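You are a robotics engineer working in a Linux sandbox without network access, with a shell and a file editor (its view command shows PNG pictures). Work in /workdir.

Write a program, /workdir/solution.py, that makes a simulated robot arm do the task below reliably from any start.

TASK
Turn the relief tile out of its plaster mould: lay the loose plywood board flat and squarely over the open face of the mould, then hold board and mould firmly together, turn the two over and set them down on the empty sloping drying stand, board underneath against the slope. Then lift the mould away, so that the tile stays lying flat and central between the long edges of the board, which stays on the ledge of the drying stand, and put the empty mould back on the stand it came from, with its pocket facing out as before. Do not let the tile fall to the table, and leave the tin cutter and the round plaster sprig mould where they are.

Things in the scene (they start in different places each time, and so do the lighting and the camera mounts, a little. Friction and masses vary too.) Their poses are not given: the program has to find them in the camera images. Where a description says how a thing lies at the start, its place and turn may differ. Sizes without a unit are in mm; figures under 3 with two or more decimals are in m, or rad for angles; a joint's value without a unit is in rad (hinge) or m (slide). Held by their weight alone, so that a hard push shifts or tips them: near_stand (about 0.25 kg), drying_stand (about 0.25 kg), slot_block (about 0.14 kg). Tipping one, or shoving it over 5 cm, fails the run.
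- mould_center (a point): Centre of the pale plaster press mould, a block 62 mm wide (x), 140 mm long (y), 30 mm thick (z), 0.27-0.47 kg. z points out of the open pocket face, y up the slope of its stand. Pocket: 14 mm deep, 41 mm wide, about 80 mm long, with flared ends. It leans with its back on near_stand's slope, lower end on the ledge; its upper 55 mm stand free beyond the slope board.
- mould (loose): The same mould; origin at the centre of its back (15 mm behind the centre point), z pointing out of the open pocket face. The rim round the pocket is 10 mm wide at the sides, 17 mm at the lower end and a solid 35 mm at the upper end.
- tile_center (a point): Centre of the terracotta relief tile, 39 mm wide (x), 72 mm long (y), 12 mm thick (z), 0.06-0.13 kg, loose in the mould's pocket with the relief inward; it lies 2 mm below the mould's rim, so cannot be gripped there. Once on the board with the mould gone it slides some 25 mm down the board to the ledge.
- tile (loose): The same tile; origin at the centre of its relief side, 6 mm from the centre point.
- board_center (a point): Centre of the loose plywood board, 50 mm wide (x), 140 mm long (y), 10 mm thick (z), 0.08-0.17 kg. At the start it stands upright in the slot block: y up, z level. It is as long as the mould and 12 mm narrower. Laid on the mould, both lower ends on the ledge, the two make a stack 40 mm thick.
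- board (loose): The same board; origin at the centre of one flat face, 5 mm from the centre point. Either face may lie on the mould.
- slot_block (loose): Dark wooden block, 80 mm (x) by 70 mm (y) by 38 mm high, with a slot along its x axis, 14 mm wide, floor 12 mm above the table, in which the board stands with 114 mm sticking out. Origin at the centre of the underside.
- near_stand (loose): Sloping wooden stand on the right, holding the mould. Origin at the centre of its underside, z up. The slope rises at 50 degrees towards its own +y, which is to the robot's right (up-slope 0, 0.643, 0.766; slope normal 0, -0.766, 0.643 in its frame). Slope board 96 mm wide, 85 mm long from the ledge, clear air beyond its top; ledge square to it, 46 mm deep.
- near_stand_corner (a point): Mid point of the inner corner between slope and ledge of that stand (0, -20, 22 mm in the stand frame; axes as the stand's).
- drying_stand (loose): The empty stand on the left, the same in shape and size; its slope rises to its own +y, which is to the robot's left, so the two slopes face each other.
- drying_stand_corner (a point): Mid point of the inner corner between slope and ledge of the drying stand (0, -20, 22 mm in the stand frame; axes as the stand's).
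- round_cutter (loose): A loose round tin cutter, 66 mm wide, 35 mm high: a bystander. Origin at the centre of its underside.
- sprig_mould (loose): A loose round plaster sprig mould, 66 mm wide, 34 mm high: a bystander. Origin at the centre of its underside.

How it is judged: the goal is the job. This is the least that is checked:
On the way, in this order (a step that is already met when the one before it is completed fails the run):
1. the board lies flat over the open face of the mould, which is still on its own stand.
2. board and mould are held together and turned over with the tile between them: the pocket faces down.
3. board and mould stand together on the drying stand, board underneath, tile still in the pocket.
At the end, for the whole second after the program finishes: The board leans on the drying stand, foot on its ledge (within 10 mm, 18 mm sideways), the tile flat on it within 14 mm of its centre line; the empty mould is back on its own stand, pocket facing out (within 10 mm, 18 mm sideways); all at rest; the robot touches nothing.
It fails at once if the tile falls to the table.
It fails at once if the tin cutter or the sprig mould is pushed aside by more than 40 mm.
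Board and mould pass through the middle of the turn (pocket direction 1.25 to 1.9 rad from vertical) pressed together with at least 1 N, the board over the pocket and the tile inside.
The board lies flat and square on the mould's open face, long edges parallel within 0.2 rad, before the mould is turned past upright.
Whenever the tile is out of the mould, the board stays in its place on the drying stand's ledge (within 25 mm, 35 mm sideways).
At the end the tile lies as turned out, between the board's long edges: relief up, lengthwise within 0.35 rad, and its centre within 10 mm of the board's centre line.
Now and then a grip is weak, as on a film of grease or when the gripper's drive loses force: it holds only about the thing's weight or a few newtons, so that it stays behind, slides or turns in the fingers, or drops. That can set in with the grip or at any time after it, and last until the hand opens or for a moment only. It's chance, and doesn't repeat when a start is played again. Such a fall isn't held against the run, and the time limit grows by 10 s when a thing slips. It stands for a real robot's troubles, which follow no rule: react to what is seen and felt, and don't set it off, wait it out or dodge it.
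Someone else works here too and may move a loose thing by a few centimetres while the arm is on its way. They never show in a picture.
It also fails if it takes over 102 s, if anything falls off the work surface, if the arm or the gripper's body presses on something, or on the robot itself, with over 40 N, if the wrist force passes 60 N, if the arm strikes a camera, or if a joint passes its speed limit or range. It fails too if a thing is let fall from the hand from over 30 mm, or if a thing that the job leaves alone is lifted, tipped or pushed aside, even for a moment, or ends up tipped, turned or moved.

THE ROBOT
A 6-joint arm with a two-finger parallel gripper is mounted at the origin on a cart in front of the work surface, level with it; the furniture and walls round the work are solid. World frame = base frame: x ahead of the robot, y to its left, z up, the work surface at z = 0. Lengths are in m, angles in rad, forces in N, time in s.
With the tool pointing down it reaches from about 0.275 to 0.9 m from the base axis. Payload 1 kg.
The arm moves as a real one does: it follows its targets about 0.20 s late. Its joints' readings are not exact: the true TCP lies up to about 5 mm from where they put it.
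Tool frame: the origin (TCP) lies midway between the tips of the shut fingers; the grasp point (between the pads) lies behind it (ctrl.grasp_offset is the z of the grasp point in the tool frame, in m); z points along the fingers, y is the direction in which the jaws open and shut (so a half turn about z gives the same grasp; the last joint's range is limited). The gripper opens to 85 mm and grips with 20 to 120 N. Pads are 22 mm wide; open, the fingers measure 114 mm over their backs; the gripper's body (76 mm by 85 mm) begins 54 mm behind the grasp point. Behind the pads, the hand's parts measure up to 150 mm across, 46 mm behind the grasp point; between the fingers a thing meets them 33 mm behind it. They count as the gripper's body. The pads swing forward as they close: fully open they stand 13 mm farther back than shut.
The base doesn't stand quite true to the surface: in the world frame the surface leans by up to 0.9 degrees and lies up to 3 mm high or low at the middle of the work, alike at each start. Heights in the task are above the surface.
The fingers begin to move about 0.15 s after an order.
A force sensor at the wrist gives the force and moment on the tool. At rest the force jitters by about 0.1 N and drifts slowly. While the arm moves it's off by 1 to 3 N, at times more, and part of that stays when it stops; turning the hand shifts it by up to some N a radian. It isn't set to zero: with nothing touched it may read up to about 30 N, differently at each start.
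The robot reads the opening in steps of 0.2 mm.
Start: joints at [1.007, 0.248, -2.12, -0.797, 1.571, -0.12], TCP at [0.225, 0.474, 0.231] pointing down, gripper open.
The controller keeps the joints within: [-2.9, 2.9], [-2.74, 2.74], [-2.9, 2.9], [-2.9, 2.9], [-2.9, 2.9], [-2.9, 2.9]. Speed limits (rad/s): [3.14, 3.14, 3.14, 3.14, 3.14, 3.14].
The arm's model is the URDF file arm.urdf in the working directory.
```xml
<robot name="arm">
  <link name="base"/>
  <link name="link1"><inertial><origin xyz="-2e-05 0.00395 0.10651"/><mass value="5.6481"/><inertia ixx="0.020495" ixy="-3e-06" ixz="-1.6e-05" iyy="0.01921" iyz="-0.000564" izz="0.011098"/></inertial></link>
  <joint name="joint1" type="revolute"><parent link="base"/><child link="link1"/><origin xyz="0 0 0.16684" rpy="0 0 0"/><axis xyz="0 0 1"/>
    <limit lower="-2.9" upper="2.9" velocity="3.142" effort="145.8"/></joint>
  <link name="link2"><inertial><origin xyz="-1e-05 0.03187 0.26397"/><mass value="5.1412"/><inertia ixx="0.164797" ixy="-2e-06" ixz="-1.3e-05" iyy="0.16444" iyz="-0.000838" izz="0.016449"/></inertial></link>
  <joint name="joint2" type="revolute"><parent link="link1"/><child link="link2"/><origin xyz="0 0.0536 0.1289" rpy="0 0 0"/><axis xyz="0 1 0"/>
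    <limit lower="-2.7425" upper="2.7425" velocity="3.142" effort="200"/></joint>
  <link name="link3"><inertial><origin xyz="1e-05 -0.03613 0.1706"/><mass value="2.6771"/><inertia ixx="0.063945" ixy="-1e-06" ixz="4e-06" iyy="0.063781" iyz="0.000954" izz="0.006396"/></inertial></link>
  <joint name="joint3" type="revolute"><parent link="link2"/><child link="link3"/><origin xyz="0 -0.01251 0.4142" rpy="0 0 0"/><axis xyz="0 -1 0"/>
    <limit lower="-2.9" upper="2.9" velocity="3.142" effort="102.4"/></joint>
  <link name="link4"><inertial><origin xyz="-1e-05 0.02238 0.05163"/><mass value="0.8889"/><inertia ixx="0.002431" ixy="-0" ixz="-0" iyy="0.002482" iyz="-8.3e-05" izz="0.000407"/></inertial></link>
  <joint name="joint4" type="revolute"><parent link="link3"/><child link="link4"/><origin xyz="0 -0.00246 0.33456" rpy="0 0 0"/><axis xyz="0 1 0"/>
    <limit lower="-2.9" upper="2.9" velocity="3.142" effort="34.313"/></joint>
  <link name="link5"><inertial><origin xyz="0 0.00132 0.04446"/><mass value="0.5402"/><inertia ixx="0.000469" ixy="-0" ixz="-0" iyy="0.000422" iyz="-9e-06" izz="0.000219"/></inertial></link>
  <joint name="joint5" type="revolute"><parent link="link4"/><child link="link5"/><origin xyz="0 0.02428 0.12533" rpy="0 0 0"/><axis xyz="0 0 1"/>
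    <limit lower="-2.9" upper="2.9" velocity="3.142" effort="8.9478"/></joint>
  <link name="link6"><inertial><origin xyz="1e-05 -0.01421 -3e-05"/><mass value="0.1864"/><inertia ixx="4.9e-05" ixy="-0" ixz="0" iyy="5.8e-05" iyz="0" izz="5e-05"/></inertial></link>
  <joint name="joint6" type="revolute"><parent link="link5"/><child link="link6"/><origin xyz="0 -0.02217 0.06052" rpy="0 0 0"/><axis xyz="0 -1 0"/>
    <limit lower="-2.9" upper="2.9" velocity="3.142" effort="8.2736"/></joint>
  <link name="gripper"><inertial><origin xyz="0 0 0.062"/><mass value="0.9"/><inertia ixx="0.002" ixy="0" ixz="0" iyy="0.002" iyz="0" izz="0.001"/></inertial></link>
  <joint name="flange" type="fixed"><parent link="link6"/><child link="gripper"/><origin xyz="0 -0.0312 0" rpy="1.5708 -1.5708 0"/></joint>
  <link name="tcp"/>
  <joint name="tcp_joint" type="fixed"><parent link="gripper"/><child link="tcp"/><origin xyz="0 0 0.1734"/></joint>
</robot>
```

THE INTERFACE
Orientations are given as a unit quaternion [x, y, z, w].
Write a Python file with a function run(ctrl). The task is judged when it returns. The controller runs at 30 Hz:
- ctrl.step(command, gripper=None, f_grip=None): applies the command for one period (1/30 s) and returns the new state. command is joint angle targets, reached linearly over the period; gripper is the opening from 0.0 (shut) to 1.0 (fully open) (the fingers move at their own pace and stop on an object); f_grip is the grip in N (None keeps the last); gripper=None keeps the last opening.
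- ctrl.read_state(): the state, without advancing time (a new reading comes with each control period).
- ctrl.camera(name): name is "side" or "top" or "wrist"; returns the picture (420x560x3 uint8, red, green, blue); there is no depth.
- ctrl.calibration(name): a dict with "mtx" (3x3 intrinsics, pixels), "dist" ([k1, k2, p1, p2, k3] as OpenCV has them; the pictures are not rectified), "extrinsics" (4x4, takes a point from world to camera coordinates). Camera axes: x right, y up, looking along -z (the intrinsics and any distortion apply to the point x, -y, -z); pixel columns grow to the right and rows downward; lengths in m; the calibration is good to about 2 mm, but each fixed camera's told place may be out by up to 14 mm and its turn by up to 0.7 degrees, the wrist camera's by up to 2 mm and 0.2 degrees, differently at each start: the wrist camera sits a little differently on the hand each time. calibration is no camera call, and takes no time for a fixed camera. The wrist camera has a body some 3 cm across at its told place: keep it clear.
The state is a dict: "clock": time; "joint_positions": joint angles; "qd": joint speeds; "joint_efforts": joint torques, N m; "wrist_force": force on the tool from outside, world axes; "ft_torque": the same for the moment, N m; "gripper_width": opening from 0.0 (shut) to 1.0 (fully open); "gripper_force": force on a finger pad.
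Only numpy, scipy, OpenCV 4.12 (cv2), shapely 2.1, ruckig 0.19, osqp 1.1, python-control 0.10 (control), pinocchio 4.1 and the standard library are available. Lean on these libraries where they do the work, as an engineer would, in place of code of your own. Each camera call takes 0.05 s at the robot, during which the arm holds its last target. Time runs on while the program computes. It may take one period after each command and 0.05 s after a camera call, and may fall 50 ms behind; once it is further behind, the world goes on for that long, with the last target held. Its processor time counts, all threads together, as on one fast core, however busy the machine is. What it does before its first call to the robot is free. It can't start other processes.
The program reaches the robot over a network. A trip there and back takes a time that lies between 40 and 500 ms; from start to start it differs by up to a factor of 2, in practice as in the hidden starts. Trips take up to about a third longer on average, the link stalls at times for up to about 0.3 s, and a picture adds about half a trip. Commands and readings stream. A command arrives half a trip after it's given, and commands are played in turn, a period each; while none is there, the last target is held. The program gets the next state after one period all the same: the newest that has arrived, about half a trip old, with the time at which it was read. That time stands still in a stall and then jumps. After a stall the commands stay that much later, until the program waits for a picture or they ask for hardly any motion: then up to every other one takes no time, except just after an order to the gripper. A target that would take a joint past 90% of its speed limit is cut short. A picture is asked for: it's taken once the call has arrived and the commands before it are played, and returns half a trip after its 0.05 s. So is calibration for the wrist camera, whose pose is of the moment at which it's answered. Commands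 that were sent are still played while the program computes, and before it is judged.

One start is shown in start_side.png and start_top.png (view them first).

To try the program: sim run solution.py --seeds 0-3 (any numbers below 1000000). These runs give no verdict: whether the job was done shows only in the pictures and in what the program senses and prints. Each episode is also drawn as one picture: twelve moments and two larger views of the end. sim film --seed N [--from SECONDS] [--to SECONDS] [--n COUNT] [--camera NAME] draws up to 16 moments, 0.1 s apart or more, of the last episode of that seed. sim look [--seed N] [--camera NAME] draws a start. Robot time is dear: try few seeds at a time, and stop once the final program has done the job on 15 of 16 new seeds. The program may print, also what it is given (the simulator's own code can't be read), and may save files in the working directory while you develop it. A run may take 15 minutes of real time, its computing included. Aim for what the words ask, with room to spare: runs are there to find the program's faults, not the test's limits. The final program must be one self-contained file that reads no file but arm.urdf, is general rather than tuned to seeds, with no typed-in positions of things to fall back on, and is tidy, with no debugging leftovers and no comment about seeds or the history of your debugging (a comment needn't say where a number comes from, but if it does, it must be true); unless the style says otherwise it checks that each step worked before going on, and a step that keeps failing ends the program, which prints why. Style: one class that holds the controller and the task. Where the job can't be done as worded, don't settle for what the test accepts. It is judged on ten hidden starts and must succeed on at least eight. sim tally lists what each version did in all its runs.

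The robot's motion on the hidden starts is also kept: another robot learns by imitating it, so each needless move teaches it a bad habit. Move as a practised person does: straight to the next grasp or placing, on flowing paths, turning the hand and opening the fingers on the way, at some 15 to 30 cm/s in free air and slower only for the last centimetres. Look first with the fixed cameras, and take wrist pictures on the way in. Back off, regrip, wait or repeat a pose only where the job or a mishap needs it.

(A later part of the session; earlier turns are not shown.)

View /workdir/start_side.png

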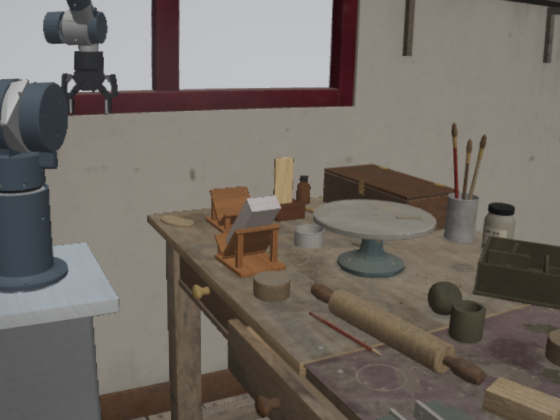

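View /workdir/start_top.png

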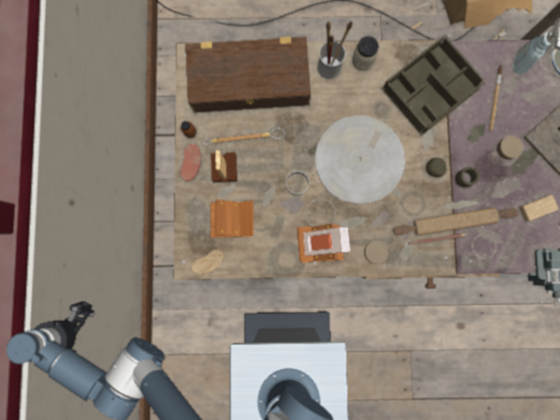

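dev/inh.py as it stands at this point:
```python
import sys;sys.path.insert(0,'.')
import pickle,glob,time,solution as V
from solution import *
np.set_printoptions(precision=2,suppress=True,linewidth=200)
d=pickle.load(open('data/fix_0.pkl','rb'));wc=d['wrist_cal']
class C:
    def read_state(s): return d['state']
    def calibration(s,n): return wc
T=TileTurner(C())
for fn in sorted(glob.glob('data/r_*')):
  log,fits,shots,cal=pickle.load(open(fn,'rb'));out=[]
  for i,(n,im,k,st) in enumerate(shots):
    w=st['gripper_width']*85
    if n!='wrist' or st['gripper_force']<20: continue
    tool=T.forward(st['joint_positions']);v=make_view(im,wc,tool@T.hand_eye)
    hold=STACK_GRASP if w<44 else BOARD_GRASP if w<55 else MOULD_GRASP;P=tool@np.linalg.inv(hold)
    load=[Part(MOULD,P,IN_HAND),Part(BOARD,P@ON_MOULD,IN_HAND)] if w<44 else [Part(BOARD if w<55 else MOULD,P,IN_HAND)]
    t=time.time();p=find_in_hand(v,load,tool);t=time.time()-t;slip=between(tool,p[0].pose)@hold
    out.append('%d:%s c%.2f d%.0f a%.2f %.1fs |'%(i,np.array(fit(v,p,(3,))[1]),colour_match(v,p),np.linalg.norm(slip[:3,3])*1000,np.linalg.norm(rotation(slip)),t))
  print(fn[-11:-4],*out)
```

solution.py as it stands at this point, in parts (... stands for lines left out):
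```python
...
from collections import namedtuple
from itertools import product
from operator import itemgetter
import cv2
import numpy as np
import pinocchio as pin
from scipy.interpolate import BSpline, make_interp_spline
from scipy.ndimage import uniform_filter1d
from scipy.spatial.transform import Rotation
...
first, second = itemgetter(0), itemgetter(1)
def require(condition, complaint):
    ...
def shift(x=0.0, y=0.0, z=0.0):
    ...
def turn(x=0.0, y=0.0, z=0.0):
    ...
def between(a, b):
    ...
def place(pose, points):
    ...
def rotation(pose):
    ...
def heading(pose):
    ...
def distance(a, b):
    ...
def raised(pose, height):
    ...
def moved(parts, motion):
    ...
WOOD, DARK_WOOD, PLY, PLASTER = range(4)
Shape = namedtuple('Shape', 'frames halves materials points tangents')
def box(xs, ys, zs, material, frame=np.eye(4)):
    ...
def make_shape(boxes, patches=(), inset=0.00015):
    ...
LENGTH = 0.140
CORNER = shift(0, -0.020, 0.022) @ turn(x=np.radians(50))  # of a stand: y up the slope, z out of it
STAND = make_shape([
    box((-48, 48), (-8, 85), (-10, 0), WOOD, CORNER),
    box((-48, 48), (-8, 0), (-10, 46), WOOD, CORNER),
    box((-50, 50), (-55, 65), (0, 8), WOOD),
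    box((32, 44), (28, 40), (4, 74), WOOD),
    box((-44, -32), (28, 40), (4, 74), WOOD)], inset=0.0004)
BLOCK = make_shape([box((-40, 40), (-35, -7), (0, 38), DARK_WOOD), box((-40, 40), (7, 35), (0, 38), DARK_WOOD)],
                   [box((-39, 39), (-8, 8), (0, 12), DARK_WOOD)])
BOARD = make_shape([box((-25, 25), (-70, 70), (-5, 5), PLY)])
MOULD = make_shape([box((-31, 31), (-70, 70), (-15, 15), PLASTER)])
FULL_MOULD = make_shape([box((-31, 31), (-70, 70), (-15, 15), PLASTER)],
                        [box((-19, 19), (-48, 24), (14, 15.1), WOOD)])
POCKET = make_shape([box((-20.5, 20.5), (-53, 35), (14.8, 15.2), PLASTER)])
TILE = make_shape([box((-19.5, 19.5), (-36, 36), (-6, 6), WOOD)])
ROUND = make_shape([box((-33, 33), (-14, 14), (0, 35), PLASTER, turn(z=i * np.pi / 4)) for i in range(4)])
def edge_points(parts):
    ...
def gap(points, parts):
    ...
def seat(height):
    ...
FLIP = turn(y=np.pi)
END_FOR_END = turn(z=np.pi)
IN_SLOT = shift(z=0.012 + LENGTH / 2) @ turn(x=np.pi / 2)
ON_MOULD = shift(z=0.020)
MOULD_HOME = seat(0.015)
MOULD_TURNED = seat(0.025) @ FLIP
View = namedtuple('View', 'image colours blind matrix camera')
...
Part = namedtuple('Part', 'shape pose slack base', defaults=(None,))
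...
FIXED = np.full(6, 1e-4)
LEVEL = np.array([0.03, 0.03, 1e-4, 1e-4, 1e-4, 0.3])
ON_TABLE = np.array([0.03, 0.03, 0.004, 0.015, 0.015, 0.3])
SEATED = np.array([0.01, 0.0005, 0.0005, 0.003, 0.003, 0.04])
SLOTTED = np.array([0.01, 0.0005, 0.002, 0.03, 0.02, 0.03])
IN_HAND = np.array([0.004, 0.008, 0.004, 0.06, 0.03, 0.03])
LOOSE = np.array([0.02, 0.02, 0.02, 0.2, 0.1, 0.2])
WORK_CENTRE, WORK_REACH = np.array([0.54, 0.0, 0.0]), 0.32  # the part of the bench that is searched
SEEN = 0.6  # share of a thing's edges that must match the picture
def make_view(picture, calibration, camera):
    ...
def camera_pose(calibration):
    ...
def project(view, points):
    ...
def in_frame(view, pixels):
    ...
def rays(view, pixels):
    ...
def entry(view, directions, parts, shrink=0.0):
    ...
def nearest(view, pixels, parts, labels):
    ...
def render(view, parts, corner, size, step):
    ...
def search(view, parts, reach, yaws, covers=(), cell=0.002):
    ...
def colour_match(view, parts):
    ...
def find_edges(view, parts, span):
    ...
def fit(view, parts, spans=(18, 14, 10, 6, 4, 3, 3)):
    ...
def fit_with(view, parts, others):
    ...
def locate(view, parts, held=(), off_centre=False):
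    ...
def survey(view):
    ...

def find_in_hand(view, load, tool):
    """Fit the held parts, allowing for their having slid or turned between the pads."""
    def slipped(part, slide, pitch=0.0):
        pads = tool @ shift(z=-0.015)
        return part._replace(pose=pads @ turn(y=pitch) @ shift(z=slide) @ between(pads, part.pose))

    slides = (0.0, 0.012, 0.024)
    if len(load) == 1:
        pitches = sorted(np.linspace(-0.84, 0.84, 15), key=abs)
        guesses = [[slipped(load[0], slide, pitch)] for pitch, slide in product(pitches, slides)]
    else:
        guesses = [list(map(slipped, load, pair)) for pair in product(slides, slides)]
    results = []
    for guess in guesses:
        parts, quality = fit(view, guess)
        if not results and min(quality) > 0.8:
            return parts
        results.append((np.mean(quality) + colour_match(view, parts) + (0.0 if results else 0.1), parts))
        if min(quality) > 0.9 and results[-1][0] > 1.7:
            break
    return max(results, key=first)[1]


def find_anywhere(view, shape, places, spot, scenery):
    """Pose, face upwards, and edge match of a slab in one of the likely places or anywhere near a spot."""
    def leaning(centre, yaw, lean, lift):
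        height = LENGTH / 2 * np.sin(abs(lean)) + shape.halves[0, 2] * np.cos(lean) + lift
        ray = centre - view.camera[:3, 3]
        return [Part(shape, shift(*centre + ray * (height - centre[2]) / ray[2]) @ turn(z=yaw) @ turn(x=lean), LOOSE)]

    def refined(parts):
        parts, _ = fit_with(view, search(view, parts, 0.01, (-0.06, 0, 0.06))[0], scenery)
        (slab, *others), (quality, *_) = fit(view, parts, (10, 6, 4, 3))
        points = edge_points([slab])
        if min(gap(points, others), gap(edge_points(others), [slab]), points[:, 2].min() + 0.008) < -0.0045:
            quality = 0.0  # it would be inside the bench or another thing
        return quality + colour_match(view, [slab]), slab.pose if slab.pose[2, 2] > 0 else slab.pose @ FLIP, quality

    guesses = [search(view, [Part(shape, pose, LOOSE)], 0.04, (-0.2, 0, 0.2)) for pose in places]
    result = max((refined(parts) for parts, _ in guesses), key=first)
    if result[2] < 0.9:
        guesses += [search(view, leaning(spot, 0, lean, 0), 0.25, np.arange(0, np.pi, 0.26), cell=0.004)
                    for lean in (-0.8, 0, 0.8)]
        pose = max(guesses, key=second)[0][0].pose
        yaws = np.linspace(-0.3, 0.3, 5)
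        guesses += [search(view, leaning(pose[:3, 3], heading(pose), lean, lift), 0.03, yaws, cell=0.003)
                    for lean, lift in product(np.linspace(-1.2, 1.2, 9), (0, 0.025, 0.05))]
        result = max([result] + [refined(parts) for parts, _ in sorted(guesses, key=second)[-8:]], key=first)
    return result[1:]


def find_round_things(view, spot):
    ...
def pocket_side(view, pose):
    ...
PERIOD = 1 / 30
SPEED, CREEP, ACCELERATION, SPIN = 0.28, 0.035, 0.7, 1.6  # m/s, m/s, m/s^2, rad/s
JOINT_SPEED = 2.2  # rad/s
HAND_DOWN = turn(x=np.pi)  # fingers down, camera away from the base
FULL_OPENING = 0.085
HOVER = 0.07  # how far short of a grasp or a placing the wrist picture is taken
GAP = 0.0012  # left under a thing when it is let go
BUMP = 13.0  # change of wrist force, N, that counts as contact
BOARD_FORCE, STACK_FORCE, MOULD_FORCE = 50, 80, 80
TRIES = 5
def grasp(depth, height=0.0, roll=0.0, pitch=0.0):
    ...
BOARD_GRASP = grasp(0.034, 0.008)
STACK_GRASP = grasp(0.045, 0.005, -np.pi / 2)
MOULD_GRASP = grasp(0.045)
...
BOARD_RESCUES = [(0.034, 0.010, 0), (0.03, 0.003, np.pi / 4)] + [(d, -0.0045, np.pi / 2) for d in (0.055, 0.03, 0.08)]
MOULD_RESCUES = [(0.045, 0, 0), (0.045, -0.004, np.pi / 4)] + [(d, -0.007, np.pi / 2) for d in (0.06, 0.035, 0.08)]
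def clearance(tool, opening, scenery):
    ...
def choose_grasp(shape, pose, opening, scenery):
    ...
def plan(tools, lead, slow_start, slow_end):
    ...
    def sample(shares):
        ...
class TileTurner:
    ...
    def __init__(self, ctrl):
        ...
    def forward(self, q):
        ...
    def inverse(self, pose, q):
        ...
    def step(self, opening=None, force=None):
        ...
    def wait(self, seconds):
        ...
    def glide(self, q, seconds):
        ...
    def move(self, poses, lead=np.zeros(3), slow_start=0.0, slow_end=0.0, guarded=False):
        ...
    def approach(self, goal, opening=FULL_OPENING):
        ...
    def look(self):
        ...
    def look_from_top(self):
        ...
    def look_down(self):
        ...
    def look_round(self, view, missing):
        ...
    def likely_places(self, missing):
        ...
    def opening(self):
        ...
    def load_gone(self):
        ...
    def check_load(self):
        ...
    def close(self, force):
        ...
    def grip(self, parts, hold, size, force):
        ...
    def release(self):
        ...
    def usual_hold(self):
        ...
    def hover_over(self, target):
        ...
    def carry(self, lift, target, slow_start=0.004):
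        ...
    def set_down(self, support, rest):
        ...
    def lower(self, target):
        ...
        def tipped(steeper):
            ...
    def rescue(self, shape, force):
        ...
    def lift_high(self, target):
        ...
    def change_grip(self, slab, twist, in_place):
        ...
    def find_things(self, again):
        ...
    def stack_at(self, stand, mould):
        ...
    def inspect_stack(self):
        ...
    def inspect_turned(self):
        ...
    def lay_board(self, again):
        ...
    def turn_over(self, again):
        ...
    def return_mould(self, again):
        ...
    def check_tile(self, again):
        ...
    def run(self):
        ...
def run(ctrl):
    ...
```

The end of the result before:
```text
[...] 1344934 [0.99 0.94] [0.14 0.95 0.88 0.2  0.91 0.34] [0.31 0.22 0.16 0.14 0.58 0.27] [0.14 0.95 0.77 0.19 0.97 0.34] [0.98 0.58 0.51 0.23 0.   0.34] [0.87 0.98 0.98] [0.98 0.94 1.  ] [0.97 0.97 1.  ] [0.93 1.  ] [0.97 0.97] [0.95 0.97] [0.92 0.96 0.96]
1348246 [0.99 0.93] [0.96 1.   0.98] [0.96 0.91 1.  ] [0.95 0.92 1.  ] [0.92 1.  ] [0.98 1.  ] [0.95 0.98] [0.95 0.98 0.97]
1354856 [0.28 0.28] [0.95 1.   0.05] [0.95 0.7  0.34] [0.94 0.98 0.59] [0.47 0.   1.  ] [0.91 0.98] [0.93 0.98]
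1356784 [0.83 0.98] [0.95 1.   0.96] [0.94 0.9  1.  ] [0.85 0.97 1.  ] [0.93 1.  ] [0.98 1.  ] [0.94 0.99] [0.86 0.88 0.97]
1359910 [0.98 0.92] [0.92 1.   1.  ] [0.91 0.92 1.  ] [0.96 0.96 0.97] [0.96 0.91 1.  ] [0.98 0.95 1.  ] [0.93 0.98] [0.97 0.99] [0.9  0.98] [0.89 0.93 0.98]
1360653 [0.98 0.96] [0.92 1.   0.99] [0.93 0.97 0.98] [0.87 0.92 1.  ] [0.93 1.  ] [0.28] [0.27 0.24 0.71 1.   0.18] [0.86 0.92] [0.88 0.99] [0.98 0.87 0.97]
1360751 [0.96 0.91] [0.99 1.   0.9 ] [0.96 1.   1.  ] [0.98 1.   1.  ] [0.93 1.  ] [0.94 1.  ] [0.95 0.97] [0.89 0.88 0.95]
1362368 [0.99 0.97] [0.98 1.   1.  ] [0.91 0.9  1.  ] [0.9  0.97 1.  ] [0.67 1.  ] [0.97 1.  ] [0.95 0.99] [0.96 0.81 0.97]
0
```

```bash
cd /workdir; cat > dev/ins.py <<'E'
import sys;sys.path.insert(0,'.')
import pickle,glob,time,solution as V
from solution import *
wc=pickle.load(open('data/fix_0.pkl','rb'))['wrist_cal']
D=[]
for fn in sorted(glob.glob('data/r_*')):
  log,fits,shots,cal=pickle.load(open(fn,'rb'))
  for i in range(1,len(shots)):
    F=[f for f in fits if f[0]==i]
    if F and shots[i][0]=='wrist' and min(F[-1][4])>.7: D.append((make_view(shots[i][1],wc,F[-1][1]),F[-1][3]))
print(len(D))
for ins in (0,.00015,.0003,.00045):
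    S=dict(vars(V));S['BOARD']=make_shape([box((-25, 25), (-70, 70), (-5, 5), PLY)],inset=ins)
    S['MOULD']=S['FULL_MOULD']=make_shape([box((-31, 31), (-70, 70), (-15, 15), PLASTER)],inset=ins)
    R={}
    for v,ps in D:
        p,q=fit(v,[Part(S[a],b,c,d) for a,b,c,d in ps],(4,3,3));o,P,N,off,w,l=find_edges(v,p,3)
        for i,a in enumerate(ps):
            m=(o==i)&(w>0);R.setdefault(a[0],[]).append((q[i],np.average(np.minimum(abs(off[m]),2),weights=l[m])))
    print(ins,{k:np.mean(x,0).round(3) for k,x in R.items()})
E
OMP_NUM_THREADS=1 python dev/ins.py
```

```text
128
0 {'BLOCK': array([0.973, 0.376]), 'BOARD': array([0.96 , 0.373]), 'STAND': array([0.931, 0.591]), 'FULL_MOULD': array([0.959, 0.313]), 'MOULD': array([0.977, 0.456])}
0.00015 {'BLOCK': array([0.969, 0.398]), 'BOARD': array([0.97 , 0.372]), 'STAND': array([0.931, 0.591]), 'FULL_MOULD': array([0.962, 0.339]), 'MOULD': array([0.972, 0.422])}
0.0003 {'BLOCK': array([0.964, 0.426]), 'BOARD': array([0.975, 0.434]), 'STAND': array([0.928, 0.606]), 'FULL_MOULD': array([0.962, 0.399]), 'MOULD': array([0.98 , 0.422])}
0.00045 {'BLOCK': array([0.964, 0.43 ]), 'BOARD': array([0.944, 0.514]), 'STAND': array([0.918, 0.632]), 'FULL_MOULD': array([0.961, 0.49 ]), 'MOULD': array([0.981, 0.467])}
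```

```bash
cd /workdir; python - <<'E'
s=open('dev/vision.py').read()
a=s.index("    results = []\n    for guess in guesses:");b=s.index("def find_anywhere")
s=s[:a]+'''    parts, quality = fit(view, load)
    if min(quality) > 0.85:
        return parts

    def rated(parts, quality):
        return np.mean(quality) + 0.5 * colour_match(view, parts), parts

    rough = sorted((rated(*fit(view, guess, (18, 12, 7, 4))) for guess in guesses), key=first)
    finalists = [rated(*fit(view, guess)) for _, guess in rough[-4:]]
    rating, parts = rated(parts, quality)
    return max(finalists + [(rating + 0.05, parts)], key=first)[1]


'''+s[b:]
s=s.replace('''        pitches = sorted(np.linspace(-0.84, 0.84, 15), key=abs)
''','''        pitches = np.linspace(-0.5, 0.8, 14)
''')
open('dev/vision.py','w').write(s)
E
cat dev/vision.py dev/task.py > solution.py
cat > dev/inh2.py <<'E'
exec(open('dev/inh.py').read().split('for fn in')[0])
rng=np.random.default_rng(0)
for fn in sorted(glob.glob('data/r_*')):
  log,fits,shots,cal=pickle.load(open(fn,'rb'));out=[]
  for i,(n,im,k,st) in enumerate(shots):
    w=st['gripper_width']*85
    if n!='wrist' or st['gripper_force']<20: continue
    if (fn[-11:-4],i) in (('1331520',5),('1331520',8),('1344934',7),('1354856',4)): continue
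    tool=T.forward(st['joint_positions']);v=make_view(im,wc,tool@T.hand_eye)
    hold=STACK_GRASP if w<44 else BOARD_GRASP if w<55 else MOULD_GRASP;P=tool@np.linalg.inv(hold)
    load=[Part(MOULD,P,IN_HAND),Part(BOARD,P@ON_MOULD,IN_HAND)] if w<44 else [Part(BOARD if w<55 else MOULD,P,IN_HAND)]
    ref=find_in_hand(v,load,tool)
    pads=tool@shift(z=-.015);M=pads@shift(z=-rng.uniform(0,.022))@turn(y=0 if w<44 else -rng.uniform(-.2,.6))@np.linalg.inv(pads)
    t=time.time();p=find_in_hand(v,moved(ref,M),tool);t=time.time()-t;e=between(ref[0].pose,p[0].pose)
    out.append('%d:q%.2f d%.1f a%.2f %.1fs |'%(i,min(fit(v,ref,(3,))[1]),np.linalg.norm(e[:3,3])*1000,np.linalg.norm(rotation(e)),t))
  print(fn[-11:-4],*out)
E
OMP_NUM_THREADS=1 python dev/inh2.py
```

```text
1308710 2:q0.99 d0.0 a0.00 0.9s | 4:q0.95 d0.3 a0.00 0.0s | 6:q0.95 d0.0 a0.00 1.0s |
1312753 2:q0.99 d0.2 a0.01 1.0s | 4:q0.93 d10.5 a0.02 0.0s | 8:q1.00 d1.2 a0.01 0.8s |
1317210 2:q0.96 d0.0 a0.00 0.8s | 4:q0.95 d0.1 a0.00 0.5s | 6:q1.00 d0.0 a0.00 0.8s |
1323810 2:q1.00 d0.0 a0.00 0.8s | 4:q0.92 d0.5 a0.01 0.4s | 6:q0.76 d3.2 a0.01 1.0s |
1330329 2:q0.87 d0.1 a0.00 1.0s | 4:q0.96 d11.5 a0.02 0.0s | 6:q0.99 d0.1 a0.00 1.0s |
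1331520 10:q0.95 d0.7 a0.01 0.0s | 12:q1.00 d0.1 a0.00 0.9s |
1333662 2:q0.94 d0.0 a0.00 0.9s | 3:q0.86 d14.0 a0.04 0.8s | 5:q0.97 d0.2 a0.00 0.0s | 7:q1.00 d0.0 a0.00 0.8s |
1334220 4:q1.00 d0.0 a0.00 0.9s | 6:q1.00 d0.2 a0.00 0.4s | 8:q1.00 d0.0 a0.00 1.0s |
1334689 2:q0.96 d0.1 a0.00 0.9s | 4:q0.95 d0.0 a0.00 0.4s | 6:q1.00 d0.0 a0.00 0.8s |
1341176 2:q1.00 d0.1 a0.01 0.8s | 3:q0.93 d0.3 a0.00 1.0s | 5:q0.94 d5.7 a0.02 0.0s | 7:q0.93 d16.8 a0.05 0.0s |
1342123 2:q0.80 d0.0 a0.00 1.0s | 4:q0.96 d0.2 a0.00 0.0s | 6:q0.99 d0.0 a0.00 1.0s |
1344934 9:q0.89 d14.3 a0.01 0.0s | 11:q0.95 d1.7 a0.01 1.0s |
1348246 2:q0.98 d0.1 a0.00 1.0s | 4:q0.92 d0.2 a0.00 0.0s | 6:q0.94 d3.2 a0.02 0.0s |
1354856 6:q0.99 d1.5 a0.01 0.8s |
1356784 2:q0.97 d0.0 a0.00 0.8s | 4:q0.96 d0.2 a0.01 0.0s | 6:q1.00 d0.1 a0.00 0.9s |
1359910 2:q1.00 d0.1 a0.00 0.8s | 6:q0.95 d7.7 a0.01 0.0s | 8:q0.99 d0.0 a0.00 0.7s |
1360653 2:q0.99 d0.1 a0.01 0.8s | 4:q0.97 d8.9 a0.02 0.0s | 9:q0.92 d0.0 a0.00 0.7s |
1360751 2:q0.94 d0.0 a0.00 0.9s | 4:q0.98 d0.5 a0.00 0.0s | 6:q0.97 d1.8 a0.01 0.9s |
1362368 2:q1.00 d0.0 a0.00 1.0s | 4:q0.99 d10.9 a0.02 0.0s | 6:q1.00 d0.1 a0.00 1.0s |
```

```bash
cd /workdir; python - <<'E'
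s=open('dev/vision.py').read()
a=s.index("    slides = (0.0, 0.012");b=s.index("def find_anywhere")
s=s[:a]+'''    def rated(guess, spans=(18, 12, 7, 4, 3), bonus=0.0):
        parts, quality = fit(view, guess, spans)
        return np.mean(quality) + 0.3 * colour_match(view, parts) + bonus, parts, min(quality)

    results = [rated(load, bonus=0.02)]
    results += [rated([slipped(part, slide) for part in load]) for slide in (0.007, 0.014, 0.022)]
    if max(results, key=first)[2] < 0.85:
        slides = (0.0, 0.011, 0.022)
        if len(load) == 1:
            guesses = [[slipped(load[0], *slip)] for slip in product(slides, np.linspace(-0.5, 0.8, 14))]
        else:
            guesses = [list(map(slipped, load, pair)) for pair in product(slides, slides)]
        rough = sorted((rated(guess, (18, 12, 7, 4)) for guess in guesses), key=first)
        results += [rated(parts, bonus=-0.03) for _, parts, _ in rough[-4:]]
    return max(results, key=first)[1]


'''+s[b:]
open('dev/vision.py','w').write(s)
E
cat dev/vision.py dev/task.py > solution.py; OMP_NUM_THREADS=1 python dev/inh2.py;OMP_NUM_THREADS=1 python dev/inh.py
```

```text
1308710 2:q0.99 d0.1 a0.00 0.1s | 4:q0.95 d0.3 a0.00 0.1s | 6:q1.00 d0.0 a0.00 0.7s |
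1312753 2:q0.98 d0.2 a0.01 0.8s | 4:q0.93 d0.1 a0.00 0.1s | 8:q1.00 d0.1 a0.00 0.7s |
1317210 2:q0.95 d0.0 a0.00 0.7s | 4:q0.95 d0.1 a0.00 0.1s | 6:q1.00 d0.0 a0.00 0.8s |
1323810 2:q1.00 d0.0 a0.00 0.7s | 4:q0.92 d0.5 a0.01 0.1s | 6:q1.00 d0.0 a0.00 0.7s |
1330329 2:q0.87 d0.0 a0.00 0.7s | 4:q0.97 d0.3 a0.01 0.1s | 6:q0.99 d1.4 a0.01 0.9s |
1331520 10:q0.95 d0.9 a0.01 0.1s | 12:q1.00 d0.0 a0.00 0.6s |
1333662 2:q0.98 d0.1 a0.00 0.9s | 3:q0.88 d0.0 a0.00 0.1s | 5:q0.97 d0.1 a0.00 0.1s | 7:q1.00 d0.0 a0.00 0.7s |
1334220 4:q1.00 d0.0 a0.00 0.7s | 6:q1.00 d0.2 a0.01 0.1s | 8:q1.00 d0.0 a0.00 0.1s |
1334689 2:q0.97 d0.0 a0.00 0.1s | 4:q0.95 d0.3 a0.00 0.1s | 6:q1.00 d0.0 a0.00 0.1s |
1341176 2:q1.00 d0.1 a0.00 0.1s | 3:q0.96 d0.2 a0.00 0.7s | 5:q0.94 d0.5 a0.00 0.1s | 7:q0.93 d1.7 a0.01 0.1s |
1342123 2:q0.82 d0.0 a0.00 0.7s | 4:q0.94 d0.2 a0.00 0.1s | 6:q0.99 d0.0 a0.00 0.7s |
1344934 9:q0.89 d0.2 a0.00 0.1s | 11:q0.97 d0.0 a0.00 0.7s |
1348246 2:q0.99 d0.2 a0.01 0.1s | 4:q0.92 d0.4 a0.00 0.1s | 6:q1.00 d0.0 a0.00 0.1s |
1354856 6:q0.98 d0.1 a0.00 0.1s |
1356784 2:q0.98 d0.0 a0.00 0.1s | 4:q0.96 d0.2 a0.01 0.1s | 6:q1.00 d0.8 a0.01 0.8s |
1359910 2:q1.00 d0.1 a0.00 0.8s | 6:q0.95 d0.4 a0.00 0.1s | 8:q0.99 d0.0 a0.00 0.8s |
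1360653 2:q0.99 d0.1 a0.01 0.8s | 4:q0.96 d0.2 a0.00 0.1s | 9:q0.92 d0.0 a0.00 0.9s |
1360751 2:q1.00 d0.4 a0.01 0.9s | 4:q0.98 d1.2 a0.00 0.1s | 6:q1.00 d0.0 a0.00 0.8s |
1362368 2:q1.00 d0.0 a0.00 1.0s | 4:q0.97 d0.1 a0.00 0.1s | 6:q1.00 d1.3 a0.01 0.8s |
1308710 2:[0.99] c0.90 d2 a0.00 0.1s | 4:[0.95 1.  ] c0.51 d1 a0.01 0.1s | 6:[1.] c0.35 d3 a0.00 0.1s |
1312753 2:[0.98] c0.68 d2 a0.00 0.1s | 4:[0.93 0.97] c0.42 d1 a0.02 0.1s | 8:[1.] c0.22 d1 a0.01 0.1s |
1317210 2:[0.95] c0.91 d2 a0.00 0.1s | 4:[0.95 1.  ] c0.69 d1 a0.01 0.1s | 6:[1.] c0.80 d2 a0.01 0.1s |
1323810 2:[1.] c0.89 d1 a0.01 0.1s | 4:[0.92 0.97] c0.57 d2 a0.01 0.1s | 6:[1.] c0.31 d2 a0.00 0.1s |
1330329 2:[0.87] c0.82 d2 a0.00 0.1s | 4:[0.97 0.98] c0.56 d1 a0.01 0.1s | 6:[0.99] c0.35 d2 a0.01 0.1s |
1331520 5:[0.59] c0.62 d5 a0.23 0.8s | 8:[0.31 0.7 ] c-0.08 d7 a0.02 0.5s | 10:[0.95 0.99] c0.65 d2 a0.02 0.1s | 12:[1.] c0.77 d2 a0.01 0.1s |
1333662 2:[0.98] c0.79 d2 a0.01 0.1s | 3:[0.88] c0.70 d2 a0.01 0.1s | 5:[0.97 0.98] c0.59 d2 a0.02 0.1s | 7:[1.] c0.73 d3 a0.01 0.1s |
1334220 4:[1.] c0.70 d1 a0.01 0.1s | 6:[1. 1.] c0.62 d0 a0.02 0.1s | 8:[1.] c-0.06 d1 a0.00 0.1s |
1334689 2:[0.97] c0.91 d2 a0.00 0.1s | 4:[0.95 0.96] c0.42 d2 a0.01 0.1s | 6:[1.] c-0.07 d2 a0.01 0.1s |
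1341176 2:[1.] c0.64 d3 a0.00 0.1s | 3:[0.96] c0.69 d10 a0.29 1.1s | 5:[0.95 0.94] c0.47 d3 a0.01 0.2s | 7:[0.93] c0.54 d3 a0.01 0.1s |
1342123 2:[0.82] c0.81 d2 a0.00 0.1s | 4:[0.94 1.  ] c0.44 d2 a0.01 0.2s | 6:[0.99] c0.44 d2 a0.01 0.1s |
1344934 7:[0.77] c0.46 d11 a0.45 1.1s | 9:[0.89 1.  ] c0.34 d1 a0.02 0.1s | 11:[0.97] c0.16 d3 a0.01 0.1s |
1348246 2:[0.99] c0.68 d2 a0.01 0.1s | 4:[0.92 1.  ] c0.47 d1 a0.01 0.1s | 6:[1.] c0.10 d2 a0.01 0.1s |
1354856 4:[0.99 0.67] c0.35 d5 a0.01 0.5s | 6:[0.98] c0.61 d2 a0.02 0.1s |
1356784 2:[0.98] c0.79 d2 a0.01 0.1s | 4:[0.96 1.  ] c0.62 d1 a0.02 0.2s | 6:[1.] c0.77 d1 a0.01 0.1s |
1359910 2:[1.] c0.84 d3 a0.01 0.1s | 6:[0.95 1.  ] c0.55 d1 a0.01 0.1s | 8:[0.99] c0.79 d2 a0.00 0.1s |
1360653 2:[0.99] c0.78 d2 a0.01 0.1s | 4:[0.96 1.  ] c0.65 d1 a0.02 0.1s | 9:[0.92] c0.84 d3 a0.07 0.1s |
1360751 2:[1.] c0.38 d2 a0.01 0.1s | 4:[0.98 1.  ] c0.38 d2 a0.01 0.1s | 6:[1.] c0.29 d2 a0.01 0.1s |
1362368 2:[1.] c0.79 d2 a0.01 0.1s | 4:[0.97 1.  ] c0.68 d1 a0.02 0.1s | 6:[1.] c0.80 d1 a0.01 0.1s |
```

```bash
cd /workdir; echo '{"1341176":[1,55,9,1.0],"1348246":[3,58,6,0.85],"1317210":[3,42,6,2]}' > dev/faults.json; sim run dev/rec.py --seeds 101,103,104,105 | cut -c1-200
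```

```text
seed 101: ran (36.0 s, 1.02 s of it while the program computed)
  peaks (forces smoothed over 0.04 s; joint_speed as a share of its limit): {'wrist_N': 7.26, 'joint_speed': 0.51}
  printed:
    fault [3, 58, 6, 0.85]
      1 t=4.3 ['BLOCK', 'BOARD'] [0.99 0.93] [630.7 131.6   1. ] [ 3.  -0.4 82.1]
      2 t=8.8 ['STAND', 'FULL_MOULD', 'BOARD'] [0.94 1.   1.  ] [ 451.4 -127.7    2.2] [-4.4 68.5 56.1]
      3 t=12.4 ['STAND', 'MOULD', 'BOARD'] [0.93 0.96 1.  ] [ 452.8 -130.2    1.2] [-0.7  0.1 19.9]
      4 t=16.5 ['STAND', 'MOULD', 'BOARD'] [0.95 0.97 1.  ] [483.7  71.9   3.2] [-1.5  1.1 19.6]
      5 t=20.0 ['STAND', 'MOULD'] [0.93 1.  ] [483.8  74.4   1.2] [ 1.5  5.7 91.9]
    23.6 s, return_mould: the load has slipped out of the fingers.
      6 t=26.1 ['STAND'] [0.78] [ 452.6 -143.8    1.6] [-0.  0.  0.]
      6 t=26.1 ['STAND', 'BOARD'] [0.71 0.78] [485.3  69.1   1.7] [ 2.2 21.2 78.9]
      6 t=26.1 ['BLOCK'] [0.] [570.3 123.4   1. ] [-0. -0.  0.]
      8 t=31.7 ['STAND', 'MOULD'] [0.95 0.96] [ 450.  -141.8    4.2] [ -1.8  32.3 155.2]
      9 t=34.4 ['STAND', 'MOULD'] [0.95 0.98] [ 450.5 -141.     2.8] [-0.3 13.8 85.1]
      10 t=34.6 ['STAND', 'BOARD', 'TILE'] [0.95 0.97 0.97] [482.1  68.9   1.6] [  0.8 -34.   11. ]
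    Done: the tile lies +0.8 mm and +0.00 rad off the centre line.
    jaw 1.3 offset -0.7
    data/r_1348246.pkl
seed 103: ran (29.25 s, 0.53 s of it while the program computed)
  peaks (forces smoothed over 0.04 s; joint_speed as a share of its limit): {'wrist_N': 6.99, 'joint_speed': 0.51}; upsets: ['drying_stand was moved 18 mm at 4.8 s']
  printed:
    fault None
      1 t=4.2 ['BLOCK', 'BOARD'] [1.   0.94] [561.7 123.9   0.3] [ 7.5 -0.8 82. ]
      2 t=8.9 ['STAND', 'FULL_MOULD', 'BOARD'] [0.93 1.   0.98] [ 426.7 -115.4    1.9] [-4.7 68.3 56.5]
      3 t=12.6 ['STAND', 'MOULD', 'BOARD'] [0.81 0.97 1.  ] [ 428.5 -117.3   -0.4] [-0.6  0.1 20. ]
      4 t=16.9 ['STAND', 'MOULD', 'BOARD'] [0.96 0.97 1.  ] [426.2  28.4   3. ] [-1.5  1.2 19.7]
      5 t=20.7 ['STAND', 'MOULD'] [0.91 1.  ] [425.4  31.3  -0.2] [ 1.5  5.8 91.8]
      6 t=24.7 ['STAND', 'MOULD'] [0.88 1.  ] [ 427.2 -113.8    2.2] [  0.1  34.7 158.7]
      7 t=27.5 ['STAND', 'MOULD'] [0.94 0.99] [ 426.6 -114.8    2.5] [-0.7 13.7 85.1]
      8 t=27.8 ['STAND', 'BOARD', 'TILE'] [0.99 0.97 0.97] [427.1  53.1  -0.3] [  0.4 -34.   11. ]
    Done: the tile lies +0.4 mm and +0.00 rad off the centre line.
    jaw 2.1 offset -0.6
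    data/r_1333662.pkl
seed 104: ran (34.76 s, 3.34 s of it while the program computed)
  peaks (forces smoothed over 0.04 s; joint_speed as a share of its limit): {'wrist_N': 7.25, 'joint_speed': 0.51}
  printed:
    fault [3, 42, 6, 2]
      1 t=4.2 ['BLOCK', 'BOARD'] [0.95 0.98] [623.4 120.5   0.9] [-1.3 -0.4 82.1]
      2 t=8.8 ['STAND', 'FULL_MOULD', 'BOARD'] [0.93 1.   0.96] [ 445.1 -104.4    2.1] [-3.4 68.1 56.4]
      3 t=12.4 ['STAND', 'MOULD', 'BOARD'] [0.86 0.92 1.  ] [ 445.9 -106.4    1.5] [-0.5  0.1 19.8]
      4 t=16.7 ['STAND', 'MOULD', 'BOARD'] [0.96 0.98 1.  ] [462.6 142.4   3.2] [-1.6  2.3 19.7]
      5 t=20.3 ['STAND', 'MOULD'] [0.92 0.98] [462.5 144.5   1.1] [ 1.7  5.8 91.7]
    23.6 s, return_mould: the load has slipped out of the fingers.
      6 t=26.1 ['STAND'] [0.95] [ 443.4 -105.9    1.1] [ 0. -0. -0.]
      6 t=26.2 ['STAND', 'BOARD'] [0.83 0.77] [462.4 139.1   1. ] [ 2.2 21.1 78.8]
      6 t=26.2 ['BLOCK'] [0.] [623.4 115.2   0.9] [-0. -0.  0.]
    26.1 s, return_mould: it is not to be seen clearly.
      7 t=28.6 ['STAND'] [0.97] [ 441.6 -107.3    0.9] [-0. -0.  0.]
      7 t=28.6 ['STAND', 'BOARD'] [0.92 0.88] [461.8 139.    1.2] [ 2.5 21.  78.9]
      7 t=28.6 ['BLOCK'] [0.] [558.2  55.8   0.9] [-0. -0.  0.]
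    28.6 s, return_mould: it is not to be seen clearly.
      8 t=30.8 ['STAND'] [0.8] [ 441.8 -107.3    1.5] [-0. -0.  0.]
      8 t=30.8 ['STAND', 'BOARD'] [0.97 0.92] [462.1 138.9   2.1] [ 2.3 21.1 78.9]
      8 t=30.8 ['BLOCK'] [0.] [555.3  54.8   0.9] [-0. -0.  0.]
    31.4 s, return_mould: the arm cannot reach there.
      9 t=32.7 ['STAND'] [0.68] [ 441.4 -106.7    2.1] [-0. -0.  0.]
      9 t=32.8 ['STAND', 'BOARD'] [0.98 0.9 ] [461.7 138.6   2.7] [ 2.3 21.  78.8]
      9 t=32.8 ['BLOCK'] [0.28] [560.1  63.8   1. ] [-0. -0.  0.]
    32.7 s, return_mould: it is not to be seen clearly.
    Stopping: return_mould cannot be completed.
    jaw 0.6 offset -0.5
    data/r_1317210.pkl
seed 105: ran (36.94 s, 1.14 s of it while the program computed)
  peaks (forces smoothed over 0.04 s; joint_speed as a share of its limit): {'wrist_N': 7.03, 'joint_speed': 0.51}; upsets: ['drying_stand was moved 29 mm at 5.3 s']
  printed:
    fault [1, 55, 9, 1.0]
      1 t=4.3 ['BLOCK', 'BOARD'] [0.97 0.92] [586.2  96.7   1.9] [-5.8 -0.4 82.1]
    8.7 s, lay_board: the load has slipped out of the fingers.
      3 t=11.1 ['STAND', 'FULL_MOULD'] [0.78 0.64] [493.5 -41.2   2. ] [ 1.6 13.4 85.3]
      3 t=11.1 ['STAND'] [0.95] [511.3 246.1   0.6] [0. 0. 0.]
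      3 t=11.1 ['BLOCK'] [0.96] [590.9  93.9  -0.8] [-0. -0.  0.]
      5 t=16.7 ['STAND', 'FULL_MOULD', 'BOARD'] [0.86 1.   0.89] [489.5 -41.3   3.1] [ 1.4 66.6 57.1]
      6 t=20.3 ['STAND', 'MOULD', 'BOARD'] [0.95 0.91 1.  ] [492.6 -40.9   0.6] [-2.   0.1 19.9]
      7 t=24.9 ['STAND', 'MOULD', 'BOARD'] [0.97 0.93 0.99] [512.4 244.    5.7] [-3.3  2.8 20. ]
      8 t=28.4 ['STAND', 'MOULD'] [0.92 1.  ] [508.4 246.3   2.9] [ 2.4  5.7 91.7]
      9 t=32.6 ['STAND', 'MOULD'] [0.94 1.  ] [488.2 -37.1   2. ] [ -3.6  34.9 160.5]
      10 t=35.3 ['STAND', 'MOULD'] [0.93 0.97] [488.  -38.4   2.4] [-0.5 13.6 85.2]
      11 t=35.5 ['STAND', 'BOARD', 'TILE'] [0.84 0.9  0.97] [522.9 261.9   2.8] [  0.8 -34.   11. ]
    Done: the tile lies +0.8 mm and +0.00 rad off the centre line.
    jaw 2.9 offset -2.0
    data/r_1341176.pkl
seed 101 drawn, picture: /workdir/pics/film_42_101.png
seed 103 drawn, picture: /workdir/pics/film_42_103.png
seed 104 drawn, picture: /workdir/pics/film_42_104.png
seed 105 drawn, picture: /workdir/pics/film_42_105.png
4 run
```

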